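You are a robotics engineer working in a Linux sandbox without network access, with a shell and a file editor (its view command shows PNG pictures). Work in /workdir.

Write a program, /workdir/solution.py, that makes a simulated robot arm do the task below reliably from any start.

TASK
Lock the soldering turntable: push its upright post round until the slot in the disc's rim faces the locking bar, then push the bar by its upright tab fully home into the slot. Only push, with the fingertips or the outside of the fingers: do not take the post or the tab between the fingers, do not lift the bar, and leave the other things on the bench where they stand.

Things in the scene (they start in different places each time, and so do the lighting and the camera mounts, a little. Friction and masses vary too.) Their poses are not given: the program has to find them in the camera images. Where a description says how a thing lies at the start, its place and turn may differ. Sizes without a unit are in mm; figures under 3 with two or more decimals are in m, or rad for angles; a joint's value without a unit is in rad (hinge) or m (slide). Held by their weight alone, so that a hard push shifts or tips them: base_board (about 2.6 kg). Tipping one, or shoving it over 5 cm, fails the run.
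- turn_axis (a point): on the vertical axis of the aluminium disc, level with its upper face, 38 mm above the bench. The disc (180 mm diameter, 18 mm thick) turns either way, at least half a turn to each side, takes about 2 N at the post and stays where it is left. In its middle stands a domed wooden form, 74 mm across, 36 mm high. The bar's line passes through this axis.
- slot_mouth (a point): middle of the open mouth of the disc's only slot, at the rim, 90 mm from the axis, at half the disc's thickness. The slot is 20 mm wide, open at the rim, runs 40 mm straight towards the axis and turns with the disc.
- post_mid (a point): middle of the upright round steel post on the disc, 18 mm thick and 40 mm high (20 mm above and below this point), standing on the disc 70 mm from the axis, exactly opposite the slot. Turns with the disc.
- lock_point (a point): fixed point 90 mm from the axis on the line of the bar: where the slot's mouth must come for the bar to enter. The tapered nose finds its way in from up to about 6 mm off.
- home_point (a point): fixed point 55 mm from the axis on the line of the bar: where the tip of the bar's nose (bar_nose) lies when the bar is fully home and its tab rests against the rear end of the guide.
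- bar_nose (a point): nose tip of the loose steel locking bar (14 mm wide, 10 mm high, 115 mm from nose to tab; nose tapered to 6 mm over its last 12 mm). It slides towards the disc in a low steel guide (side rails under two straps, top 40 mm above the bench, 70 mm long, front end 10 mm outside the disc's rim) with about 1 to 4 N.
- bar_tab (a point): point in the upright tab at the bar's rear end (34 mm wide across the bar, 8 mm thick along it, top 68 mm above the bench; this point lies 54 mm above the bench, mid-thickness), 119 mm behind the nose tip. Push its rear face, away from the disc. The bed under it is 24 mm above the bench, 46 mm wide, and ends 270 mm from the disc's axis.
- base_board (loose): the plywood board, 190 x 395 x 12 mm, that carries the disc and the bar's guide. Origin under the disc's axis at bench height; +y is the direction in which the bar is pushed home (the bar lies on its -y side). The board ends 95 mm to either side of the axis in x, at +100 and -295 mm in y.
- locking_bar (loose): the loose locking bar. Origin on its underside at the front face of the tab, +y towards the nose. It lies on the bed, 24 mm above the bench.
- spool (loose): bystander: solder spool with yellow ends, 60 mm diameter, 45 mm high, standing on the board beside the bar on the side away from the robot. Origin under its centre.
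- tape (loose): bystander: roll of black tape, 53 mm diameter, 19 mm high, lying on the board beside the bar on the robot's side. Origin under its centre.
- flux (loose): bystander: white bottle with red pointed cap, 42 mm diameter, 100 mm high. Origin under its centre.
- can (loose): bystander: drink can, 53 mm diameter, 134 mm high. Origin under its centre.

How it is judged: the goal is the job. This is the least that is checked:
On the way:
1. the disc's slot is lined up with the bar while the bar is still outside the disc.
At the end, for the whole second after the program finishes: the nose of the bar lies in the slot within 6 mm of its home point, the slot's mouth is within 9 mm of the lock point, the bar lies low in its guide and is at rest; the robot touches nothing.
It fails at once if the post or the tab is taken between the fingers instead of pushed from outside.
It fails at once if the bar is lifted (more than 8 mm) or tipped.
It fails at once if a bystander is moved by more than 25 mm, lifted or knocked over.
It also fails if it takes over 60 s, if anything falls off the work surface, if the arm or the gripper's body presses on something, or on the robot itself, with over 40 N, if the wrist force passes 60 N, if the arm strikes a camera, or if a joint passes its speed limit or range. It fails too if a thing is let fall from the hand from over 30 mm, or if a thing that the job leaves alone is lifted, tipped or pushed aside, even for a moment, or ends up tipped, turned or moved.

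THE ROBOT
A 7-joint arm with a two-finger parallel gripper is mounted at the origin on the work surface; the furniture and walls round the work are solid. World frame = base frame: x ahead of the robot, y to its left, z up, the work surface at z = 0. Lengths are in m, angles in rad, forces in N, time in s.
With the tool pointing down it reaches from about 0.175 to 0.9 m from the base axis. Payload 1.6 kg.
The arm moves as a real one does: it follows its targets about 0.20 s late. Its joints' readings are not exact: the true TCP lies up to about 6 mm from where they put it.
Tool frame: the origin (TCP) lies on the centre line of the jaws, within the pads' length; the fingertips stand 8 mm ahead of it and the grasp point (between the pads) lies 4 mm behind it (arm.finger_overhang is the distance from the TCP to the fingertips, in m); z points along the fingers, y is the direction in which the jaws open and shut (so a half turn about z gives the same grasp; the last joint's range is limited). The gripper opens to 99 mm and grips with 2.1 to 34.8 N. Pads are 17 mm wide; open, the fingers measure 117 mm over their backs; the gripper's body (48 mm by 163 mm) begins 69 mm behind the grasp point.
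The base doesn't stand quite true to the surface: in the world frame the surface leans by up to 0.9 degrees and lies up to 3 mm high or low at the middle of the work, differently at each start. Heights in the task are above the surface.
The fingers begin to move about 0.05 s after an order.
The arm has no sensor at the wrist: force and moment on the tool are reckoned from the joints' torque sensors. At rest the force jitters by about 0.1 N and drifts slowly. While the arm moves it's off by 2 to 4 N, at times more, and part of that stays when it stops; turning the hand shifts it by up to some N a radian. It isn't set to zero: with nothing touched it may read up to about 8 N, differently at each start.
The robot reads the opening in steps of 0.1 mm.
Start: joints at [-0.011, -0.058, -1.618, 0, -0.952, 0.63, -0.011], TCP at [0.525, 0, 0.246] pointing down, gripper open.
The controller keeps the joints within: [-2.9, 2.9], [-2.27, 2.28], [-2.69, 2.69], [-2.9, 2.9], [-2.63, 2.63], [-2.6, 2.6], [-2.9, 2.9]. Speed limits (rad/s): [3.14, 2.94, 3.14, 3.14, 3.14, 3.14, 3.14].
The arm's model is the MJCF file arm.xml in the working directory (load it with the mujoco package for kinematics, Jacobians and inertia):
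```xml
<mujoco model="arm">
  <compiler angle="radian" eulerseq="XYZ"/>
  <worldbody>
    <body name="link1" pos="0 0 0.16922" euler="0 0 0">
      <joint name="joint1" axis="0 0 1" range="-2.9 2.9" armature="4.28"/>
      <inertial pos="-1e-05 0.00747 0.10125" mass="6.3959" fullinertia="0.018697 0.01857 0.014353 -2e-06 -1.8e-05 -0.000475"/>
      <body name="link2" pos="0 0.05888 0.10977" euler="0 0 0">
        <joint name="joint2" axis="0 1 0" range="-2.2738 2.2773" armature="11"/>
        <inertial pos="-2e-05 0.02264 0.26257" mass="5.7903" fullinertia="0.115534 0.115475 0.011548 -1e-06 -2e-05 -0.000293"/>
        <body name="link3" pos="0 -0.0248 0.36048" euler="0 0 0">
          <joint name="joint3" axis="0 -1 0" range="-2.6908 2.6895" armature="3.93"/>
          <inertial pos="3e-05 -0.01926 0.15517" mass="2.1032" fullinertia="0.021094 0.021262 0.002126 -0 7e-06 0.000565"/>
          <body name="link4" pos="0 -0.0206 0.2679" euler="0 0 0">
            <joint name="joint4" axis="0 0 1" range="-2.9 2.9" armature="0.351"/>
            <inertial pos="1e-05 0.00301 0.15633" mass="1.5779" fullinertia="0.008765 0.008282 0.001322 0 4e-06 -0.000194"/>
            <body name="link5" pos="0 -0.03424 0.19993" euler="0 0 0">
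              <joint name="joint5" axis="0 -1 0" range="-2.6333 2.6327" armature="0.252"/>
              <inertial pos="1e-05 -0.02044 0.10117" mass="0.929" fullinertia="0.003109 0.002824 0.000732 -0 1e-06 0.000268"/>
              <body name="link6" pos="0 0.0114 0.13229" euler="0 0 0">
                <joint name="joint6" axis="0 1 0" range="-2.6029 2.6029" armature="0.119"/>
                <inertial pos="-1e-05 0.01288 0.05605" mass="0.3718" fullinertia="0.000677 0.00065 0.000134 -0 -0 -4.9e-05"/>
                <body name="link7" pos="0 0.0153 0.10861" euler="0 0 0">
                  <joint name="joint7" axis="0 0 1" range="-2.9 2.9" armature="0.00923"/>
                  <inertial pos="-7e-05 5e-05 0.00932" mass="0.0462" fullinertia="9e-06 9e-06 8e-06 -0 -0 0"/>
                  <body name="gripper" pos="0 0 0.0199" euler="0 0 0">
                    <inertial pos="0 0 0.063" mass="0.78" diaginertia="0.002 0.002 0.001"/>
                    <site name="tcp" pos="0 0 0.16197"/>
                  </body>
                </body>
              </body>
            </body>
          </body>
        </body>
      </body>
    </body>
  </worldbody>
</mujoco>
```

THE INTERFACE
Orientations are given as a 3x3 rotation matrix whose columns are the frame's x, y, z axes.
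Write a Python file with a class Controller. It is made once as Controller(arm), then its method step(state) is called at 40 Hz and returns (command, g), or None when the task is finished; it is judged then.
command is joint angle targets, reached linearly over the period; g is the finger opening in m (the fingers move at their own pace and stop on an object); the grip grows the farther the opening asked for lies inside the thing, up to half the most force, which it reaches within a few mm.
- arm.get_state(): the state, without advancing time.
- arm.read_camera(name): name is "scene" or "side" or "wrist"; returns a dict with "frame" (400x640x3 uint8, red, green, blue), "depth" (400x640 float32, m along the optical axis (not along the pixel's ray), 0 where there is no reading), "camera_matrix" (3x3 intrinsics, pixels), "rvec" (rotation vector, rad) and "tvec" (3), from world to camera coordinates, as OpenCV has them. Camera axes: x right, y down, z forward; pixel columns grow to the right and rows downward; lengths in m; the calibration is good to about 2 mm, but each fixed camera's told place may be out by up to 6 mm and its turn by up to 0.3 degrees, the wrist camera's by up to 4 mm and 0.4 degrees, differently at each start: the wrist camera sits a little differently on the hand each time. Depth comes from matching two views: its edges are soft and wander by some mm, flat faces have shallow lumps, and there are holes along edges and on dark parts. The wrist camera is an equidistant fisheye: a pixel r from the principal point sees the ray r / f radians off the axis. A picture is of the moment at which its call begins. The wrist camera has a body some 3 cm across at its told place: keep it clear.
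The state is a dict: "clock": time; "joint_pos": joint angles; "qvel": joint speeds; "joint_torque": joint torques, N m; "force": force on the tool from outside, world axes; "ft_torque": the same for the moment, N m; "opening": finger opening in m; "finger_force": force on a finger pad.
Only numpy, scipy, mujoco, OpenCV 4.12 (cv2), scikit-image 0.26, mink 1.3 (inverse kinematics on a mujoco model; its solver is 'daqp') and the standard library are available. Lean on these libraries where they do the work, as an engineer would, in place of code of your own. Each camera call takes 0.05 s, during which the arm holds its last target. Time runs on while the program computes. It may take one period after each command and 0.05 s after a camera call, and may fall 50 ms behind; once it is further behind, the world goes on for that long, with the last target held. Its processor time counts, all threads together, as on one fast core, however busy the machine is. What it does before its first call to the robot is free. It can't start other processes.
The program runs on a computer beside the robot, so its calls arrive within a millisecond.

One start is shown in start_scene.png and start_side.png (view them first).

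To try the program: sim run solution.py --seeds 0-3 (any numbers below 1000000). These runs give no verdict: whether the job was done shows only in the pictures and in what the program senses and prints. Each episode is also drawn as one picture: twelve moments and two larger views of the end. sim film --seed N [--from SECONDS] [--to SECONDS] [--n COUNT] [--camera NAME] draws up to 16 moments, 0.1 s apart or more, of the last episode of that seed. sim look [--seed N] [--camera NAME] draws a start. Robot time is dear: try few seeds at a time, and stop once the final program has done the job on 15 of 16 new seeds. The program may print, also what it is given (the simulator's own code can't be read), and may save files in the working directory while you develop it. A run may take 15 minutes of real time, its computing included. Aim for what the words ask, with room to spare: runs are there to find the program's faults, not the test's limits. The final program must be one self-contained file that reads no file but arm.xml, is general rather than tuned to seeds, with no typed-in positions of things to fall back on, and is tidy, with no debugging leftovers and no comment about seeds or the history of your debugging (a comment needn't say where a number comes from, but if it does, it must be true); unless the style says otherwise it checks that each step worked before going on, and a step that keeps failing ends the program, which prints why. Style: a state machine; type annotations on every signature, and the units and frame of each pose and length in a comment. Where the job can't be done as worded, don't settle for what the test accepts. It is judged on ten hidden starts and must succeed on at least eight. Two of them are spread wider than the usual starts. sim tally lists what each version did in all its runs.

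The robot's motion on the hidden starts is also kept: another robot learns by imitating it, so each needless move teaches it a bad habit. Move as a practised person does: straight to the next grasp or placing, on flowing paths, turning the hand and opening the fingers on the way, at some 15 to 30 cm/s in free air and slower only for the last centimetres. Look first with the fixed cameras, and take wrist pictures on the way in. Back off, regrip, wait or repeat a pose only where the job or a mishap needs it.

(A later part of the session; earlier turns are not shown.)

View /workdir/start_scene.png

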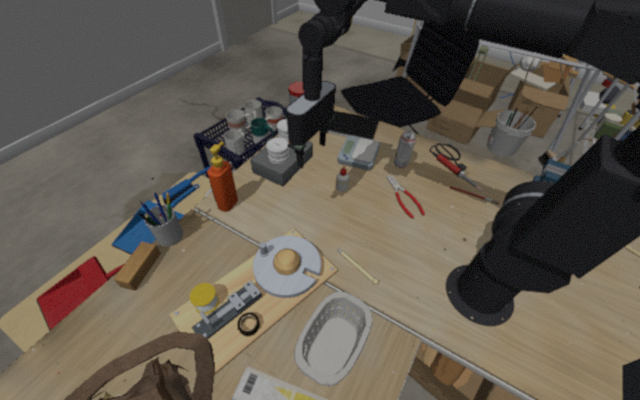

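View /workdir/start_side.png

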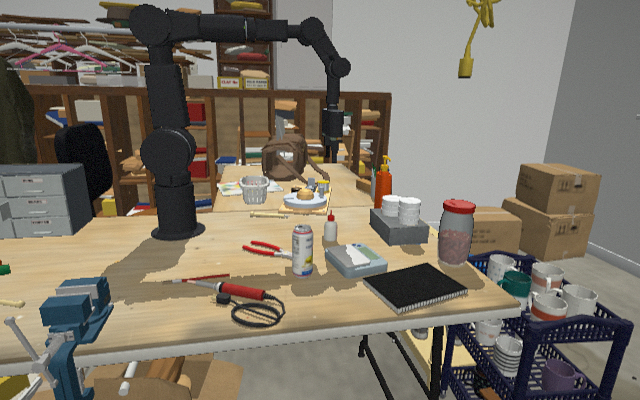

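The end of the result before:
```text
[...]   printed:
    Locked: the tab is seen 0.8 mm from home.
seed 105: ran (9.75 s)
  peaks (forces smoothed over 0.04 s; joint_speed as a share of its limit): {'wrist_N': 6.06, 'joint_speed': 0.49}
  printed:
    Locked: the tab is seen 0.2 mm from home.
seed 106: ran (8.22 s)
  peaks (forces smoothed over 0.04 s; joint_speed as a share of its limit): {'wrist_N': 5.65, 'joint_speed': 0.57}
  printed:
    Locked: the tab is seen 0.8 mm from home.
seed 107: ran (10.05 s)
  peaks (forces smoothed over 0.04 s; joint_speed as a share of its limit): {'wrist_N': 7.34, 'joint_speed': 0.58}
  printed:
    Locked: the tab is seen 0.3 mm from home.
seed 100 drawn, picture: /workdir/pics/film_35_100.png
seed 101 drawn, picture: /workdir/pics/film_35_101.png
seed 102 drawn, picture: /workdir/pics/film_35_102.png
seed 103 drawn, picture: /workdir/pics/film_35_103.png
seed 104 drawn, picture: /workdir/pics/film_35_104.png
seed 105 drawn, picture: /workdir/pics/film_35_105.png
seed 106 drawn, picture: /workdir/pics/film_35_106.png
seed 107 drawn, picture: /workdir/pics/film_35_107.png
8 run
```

```bash
cd /workdir; sim run solution.py --seeds 108-115 | grep -v drawn; python - <<'E'
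import cv2,glob,numpy as np
I=[cv2.imread(glob.glob(f'pics/film_*_{s}.png')[0]) for s in range(100,116)]
E=[cv2.resize(i[675+110:675+330,200:600],None,fx=1.2,fy=1.2) for i in I]
cv2.imwrite('m.png',np.vstack([np.hstack(E[k:k+4]) for k in range(0,16,4)]))
S=[cv2.resize(np.hstack([i[55:205,50:220],i[450+55:450+205,950:1120]]),None,fx=1.45,fy=1.45,interpolation=cv2.INTER_CUBIC) for i in I]
cv2.imwrite('m2.png',np.vstack([np.hstack(S[k:k+4]) for k in range(0,16,4)]))
E
```

View /workdir/m.png

View /workdir/m2.png

```text
seed 108: ran (9.02 s)
  peaks (forces smoothed over 0.04 s; joint_speed as a share of its limit): {'wrist_N': 6.48, 'joint_speed': 0.48}
  printed:
    Locked: the tab is seen 0.5 mm from home.
seed 109: ran (9.87 s)
  peaks (forces smoothed over 0.04 s; joint_speed as a share of its limit): {'wrist_N': 5.42, 'joint_speed': 0.61}
  printed:
    Locked: the tab is seen 1.5 mm from home.
seed 110: ran (9.15 s)
  peaks (forces smoothed over 0.04 s; joint_speed as a share of its limit): {'wrist_N': 6.37, 'joint_speed': 0.47}
  printed:
    Locked: the tab is seen 0.7 mm from home.
seed 111: ran (8.7 s)
  peaks (forces smoothed over 0.04 s; joint_speed as a share of its limit): {'wrist_N': 6.54, 'joint_speed': 0.61}
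  printed:
    Locked: the tab is seen 2.1 mm from home.
seed 112: ran (8.5 s)
  peaks (forces smoothed over 0.04 s; joint_speed as a share of its limit): {'wrist_N': 5.42, 'joint_speed': 0.49}
  printed:
    Locked: the tab is seen 0.2 mm from home.
seed 113: ran (9.92 s)
  peaks (forces smoothed over 0.04 s; joint_speed as a share of its limit): {'wrist_N': 6.42, 'joint_speed': 0.58}
  printed:
    Locked: the tab is seen 1.9 mm from home.
seed 114: ran (9.8 s)
  peaks (forces smoothed over 0.04 s; joint_speed as a share of its limit): {'wrist_N': 6.03, 'joint_speed': 0.61}
  printed:
    Locked: the tab is seen 0.3 mm from home.
seed 115: ran (8.55 s)
  peaks (forces smoothed over 0.04 s; joint_speed as a share of its limit): {'wrist_N': 6.0, 'joint_speed': 0.44}
  printed:
    Locked: the tab is seen 1.3 mm from home.
8 run
```

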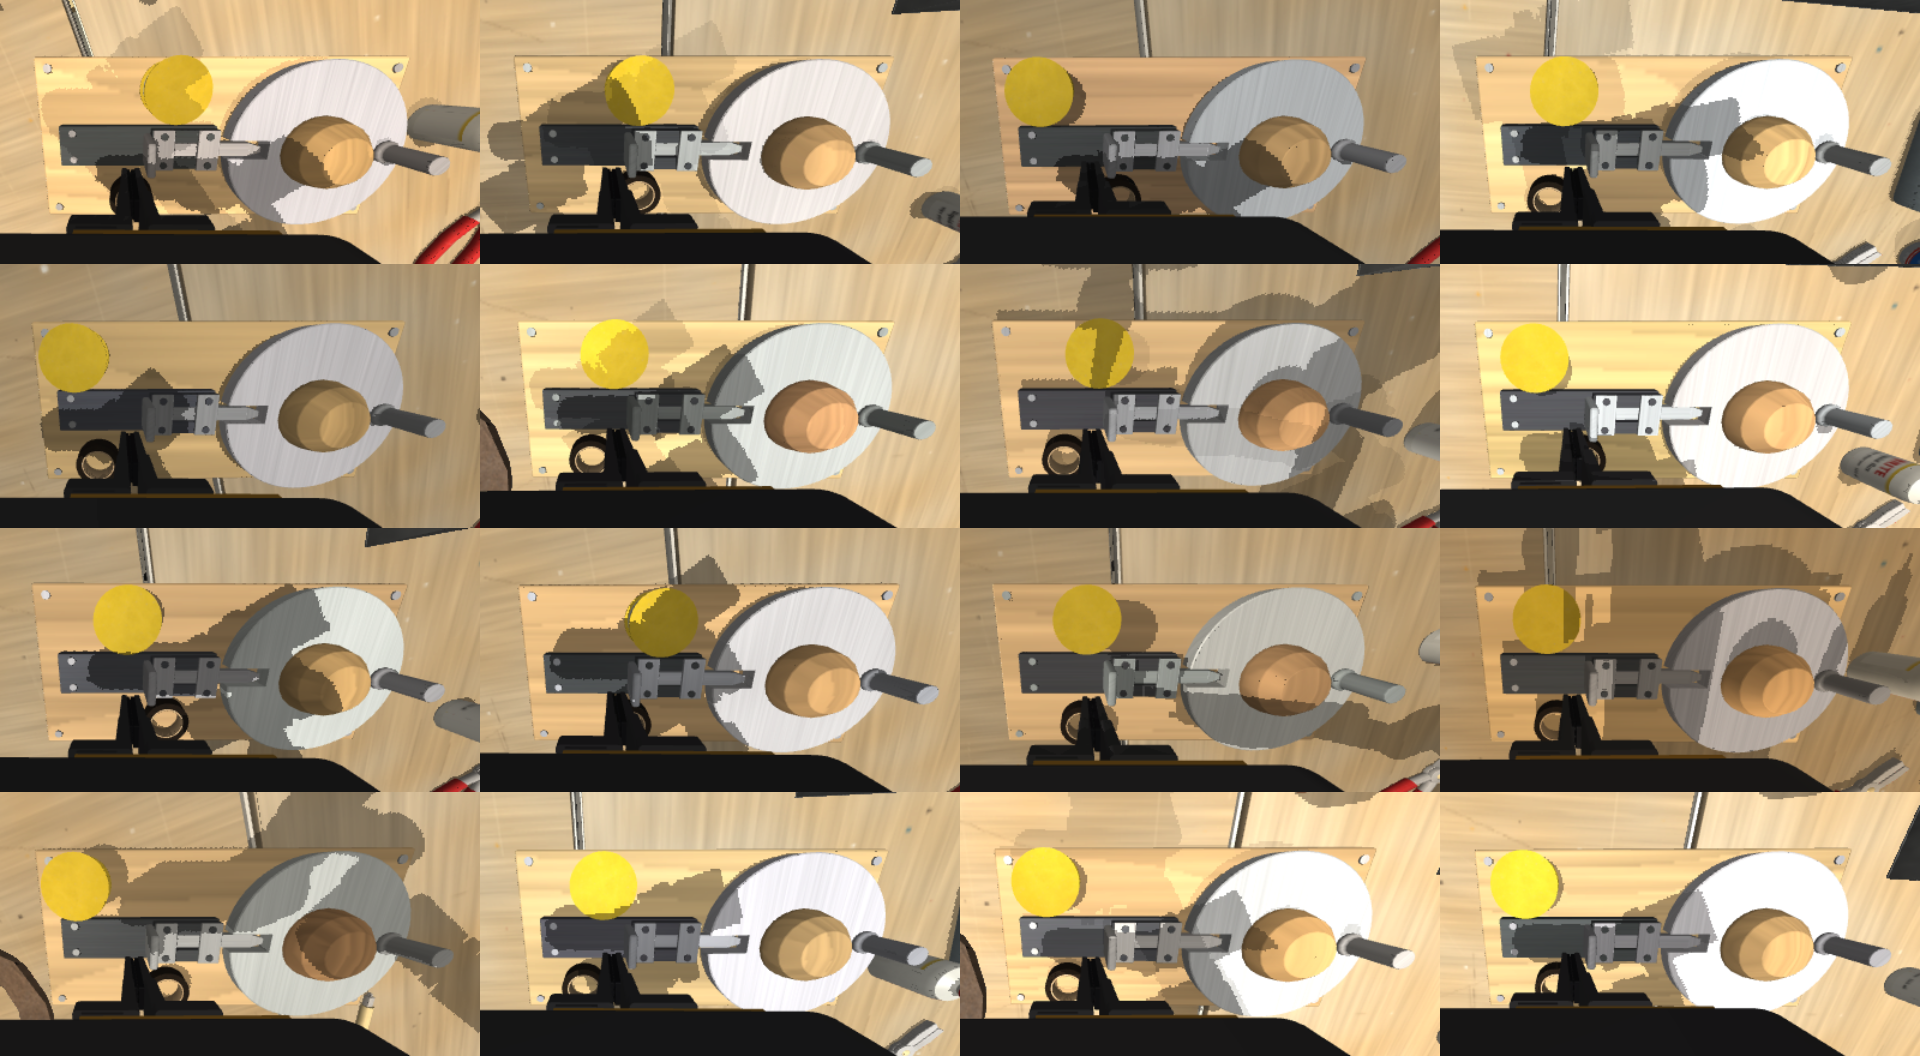

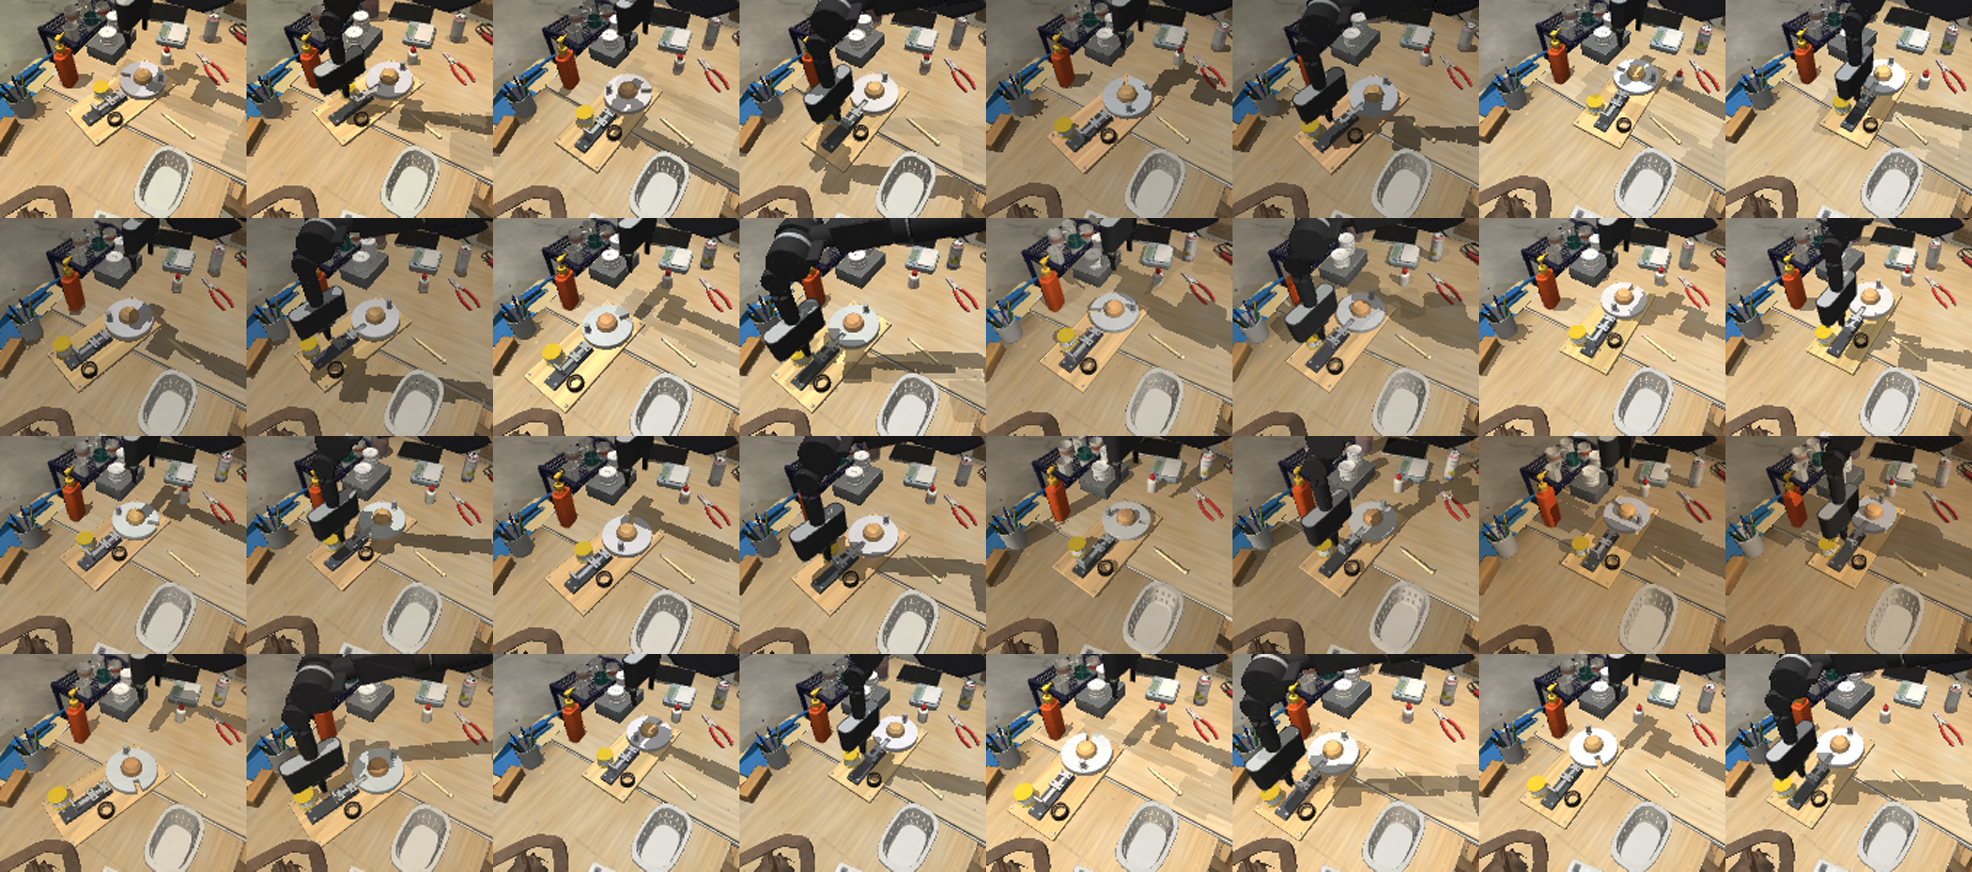

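```bash
cd /workdir; sim tally | tail -40; mkdir -p dev; mv cap.py probe.py u.py v.py t.py z.py z2.py ob.py ob2.py pl.py rep.py dev.py devtail.py f?.py m.png m2.png data dev/; rm -rf __pycache__; grep -n -i "seed\|debug\|pickle\|open(" solution.py; ls
```

```text
versions 1-1: 1 runs
version 2, cap.py: 7 runs, on seeds 1-7; peak wrist force 0 N, highest fall 0 mm, largest shift of a thing to be left alone 0 mm
version 3, probe.py: 1 runs, on seeds 3; peak wrist force 1 N, highest fall 0 mm, largest shift of a thing to be left alone 0 mm
version 4, dev.py: 4 runs, on seeds 0,2-3,7; peak wrist force 5 N, highest fall 0 mm, largest shift of a thing to be left alone 0 mm
version 5, dev.py: 4 runs, on seeds 0-2,6; peak wrist force 6 N, highest fall 0 mm, largest shift of a thing to be left alone 0 mm
version 6, fa.py: 2 runs, on seeds 4,7; peak wrist force 6 N, highest fall 0 mm, largest shift of a thing to be left alone 0 mm
version 7, fb.py: 1 runs, on seeds 6; peak wrist force 6 N, highest fall 0 mm, largest shift of a thing to be left alone 0 mm
version 8, fc.py: 1 runs, on seeds 5; peak wrist force 12 N, highest fall 0 mm, largest shift of a thing to be left alone 12 mm
version 9, fa.py: 2 runs, on seeds 4,7; peak wrist force 6 N, highest fall 0 mm, largest shift of a thing to be left alone 0 mm
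version 10, dev.py: 2 runs, on seeds 5,8; peak wrist force 6 N, highest fall 0 mm, largest shift of a thing to be left alone 0 mm
version 11, fd.py: 1 runs, on seeds 5; peak wrist force 6 N, highest fall 0 mm, largest shift of a thing to be left alone 0 mm
version 12, fe.py: 1 runs, on seeds 9; peak wrist force 7 N, highest fall 0 mm, largest shift of a thing to be left alone 0 mm
version 13, solution.py as it stands: 16 runs, on seeds 100-115; peak wrist force 7 N, highest fall 0 mm, largest shift of a thing to be left alone 2 mm
arm.xml
dev
pics
solution.py
start_scene.png
start_side.png
```

```bash
cd /workdir; for s in $(seq 100 115); do sim film --seed $s --n 2 --camera scene; done | tee dev/films.txt | tail -2; python - <<'E'
import cv2,numpy as np
F=[l.split()[-1] for l in open('dev/films.txt') if 'png' in l]
I=[cv2.imread(f) for f in F];print(I[0].shape)
cv2.imwrite('dev/m.png',I[0])
E
```

View /workdir/dev/m.png

```text
picture: /workdir/pics/part_14_114.png
picture: /workdir/pics/part_15_115.png
(450, 1200, 3)
```

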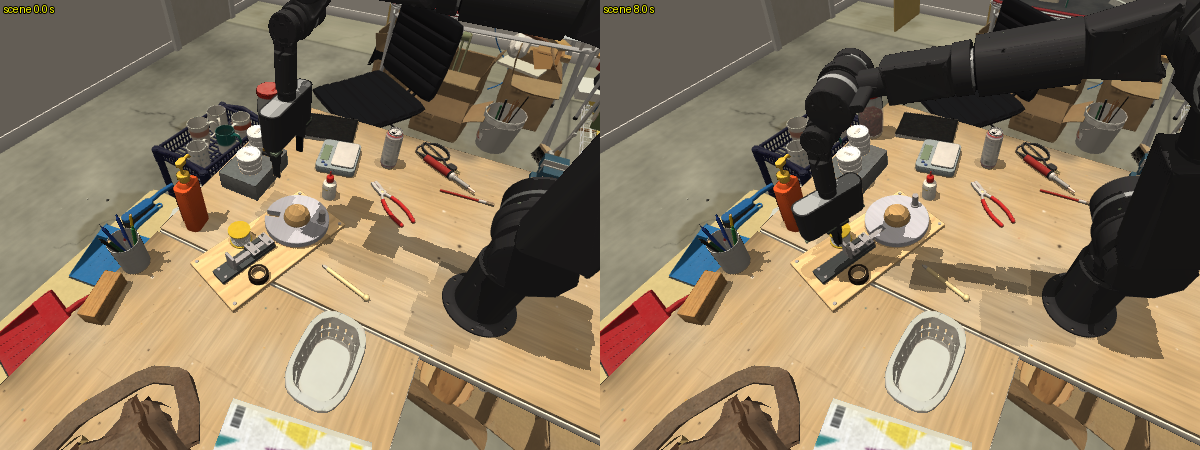

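```bash
cd /workdir; python - <<'E'
import cv2,numpy as np
F=[l.split()[-1] for l in open('dev/films.txt') if 'png' in l]
D=[]
for s,f in zip(range(100,116),F):
    i=cv2.imread(f);d=np.clip(cv2.absdiff(i[:,:600],i[:,600:]).astype(int)*5,0,255).astype('u1')[110:360,150:430]
    d=cv2.resize(d,None,fx=1.7,fy=1.7);cv2.putText(d,str(s),(5,415),0,.8,(0,255,255),2);D.append(d)
cv2.imwrite('dev/m.png',np.vstack([np.hstack(D[k:k+4]) for k in range(0,16,4)]))
E
```

View /workdir/dev/m.png

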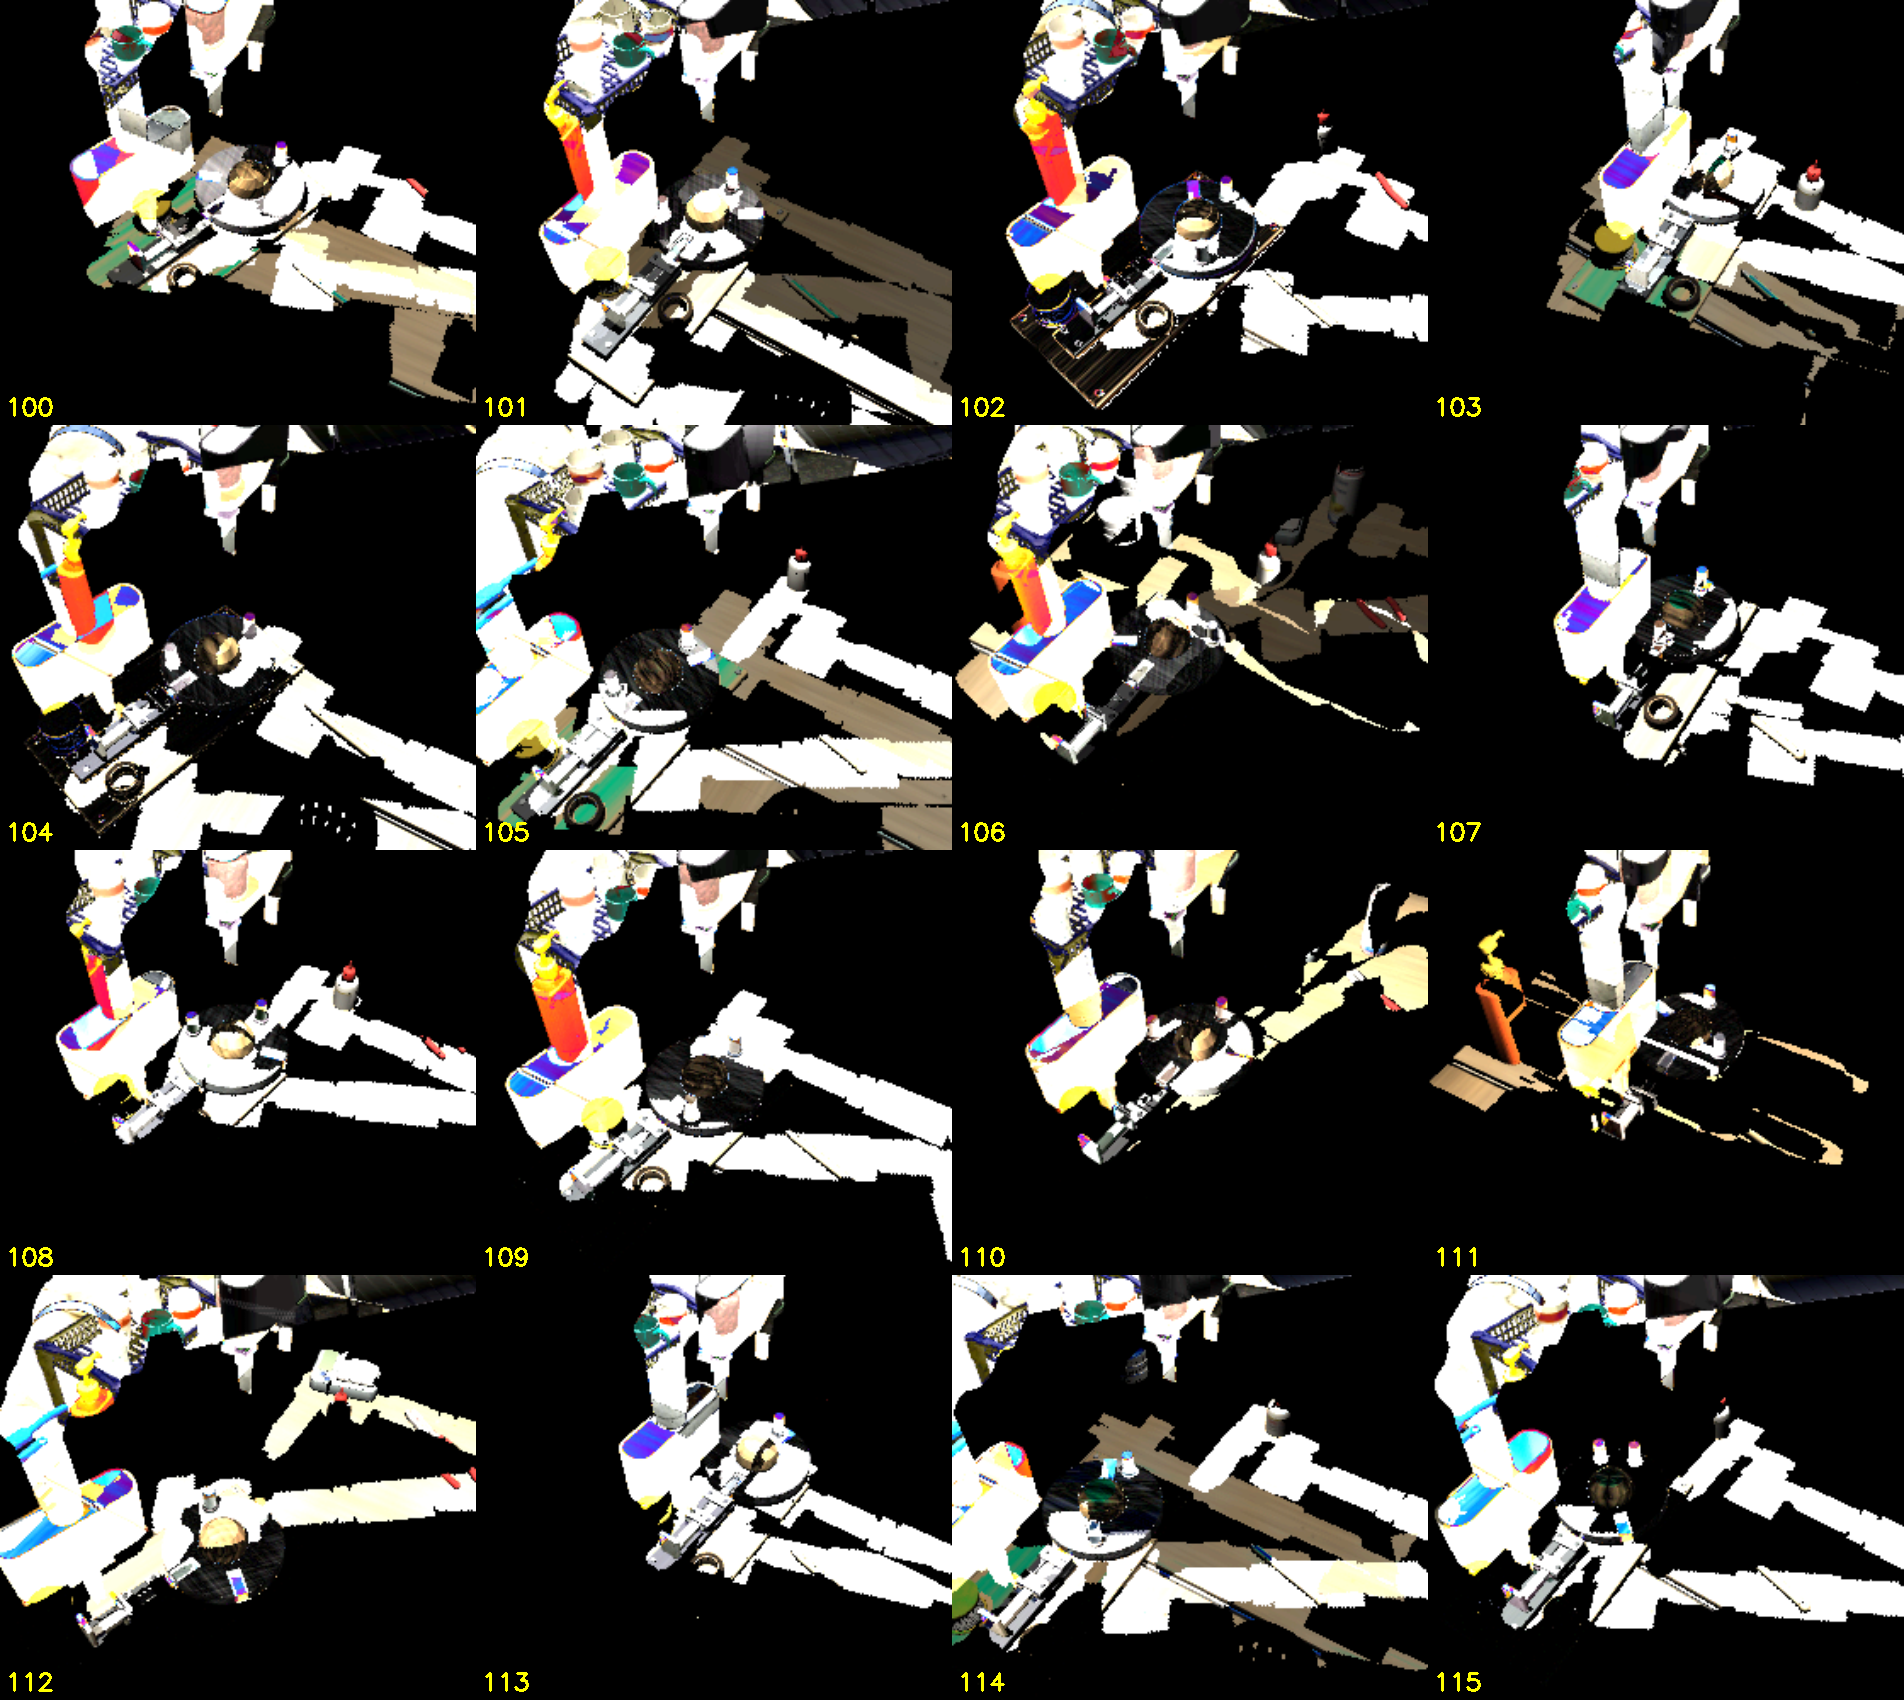

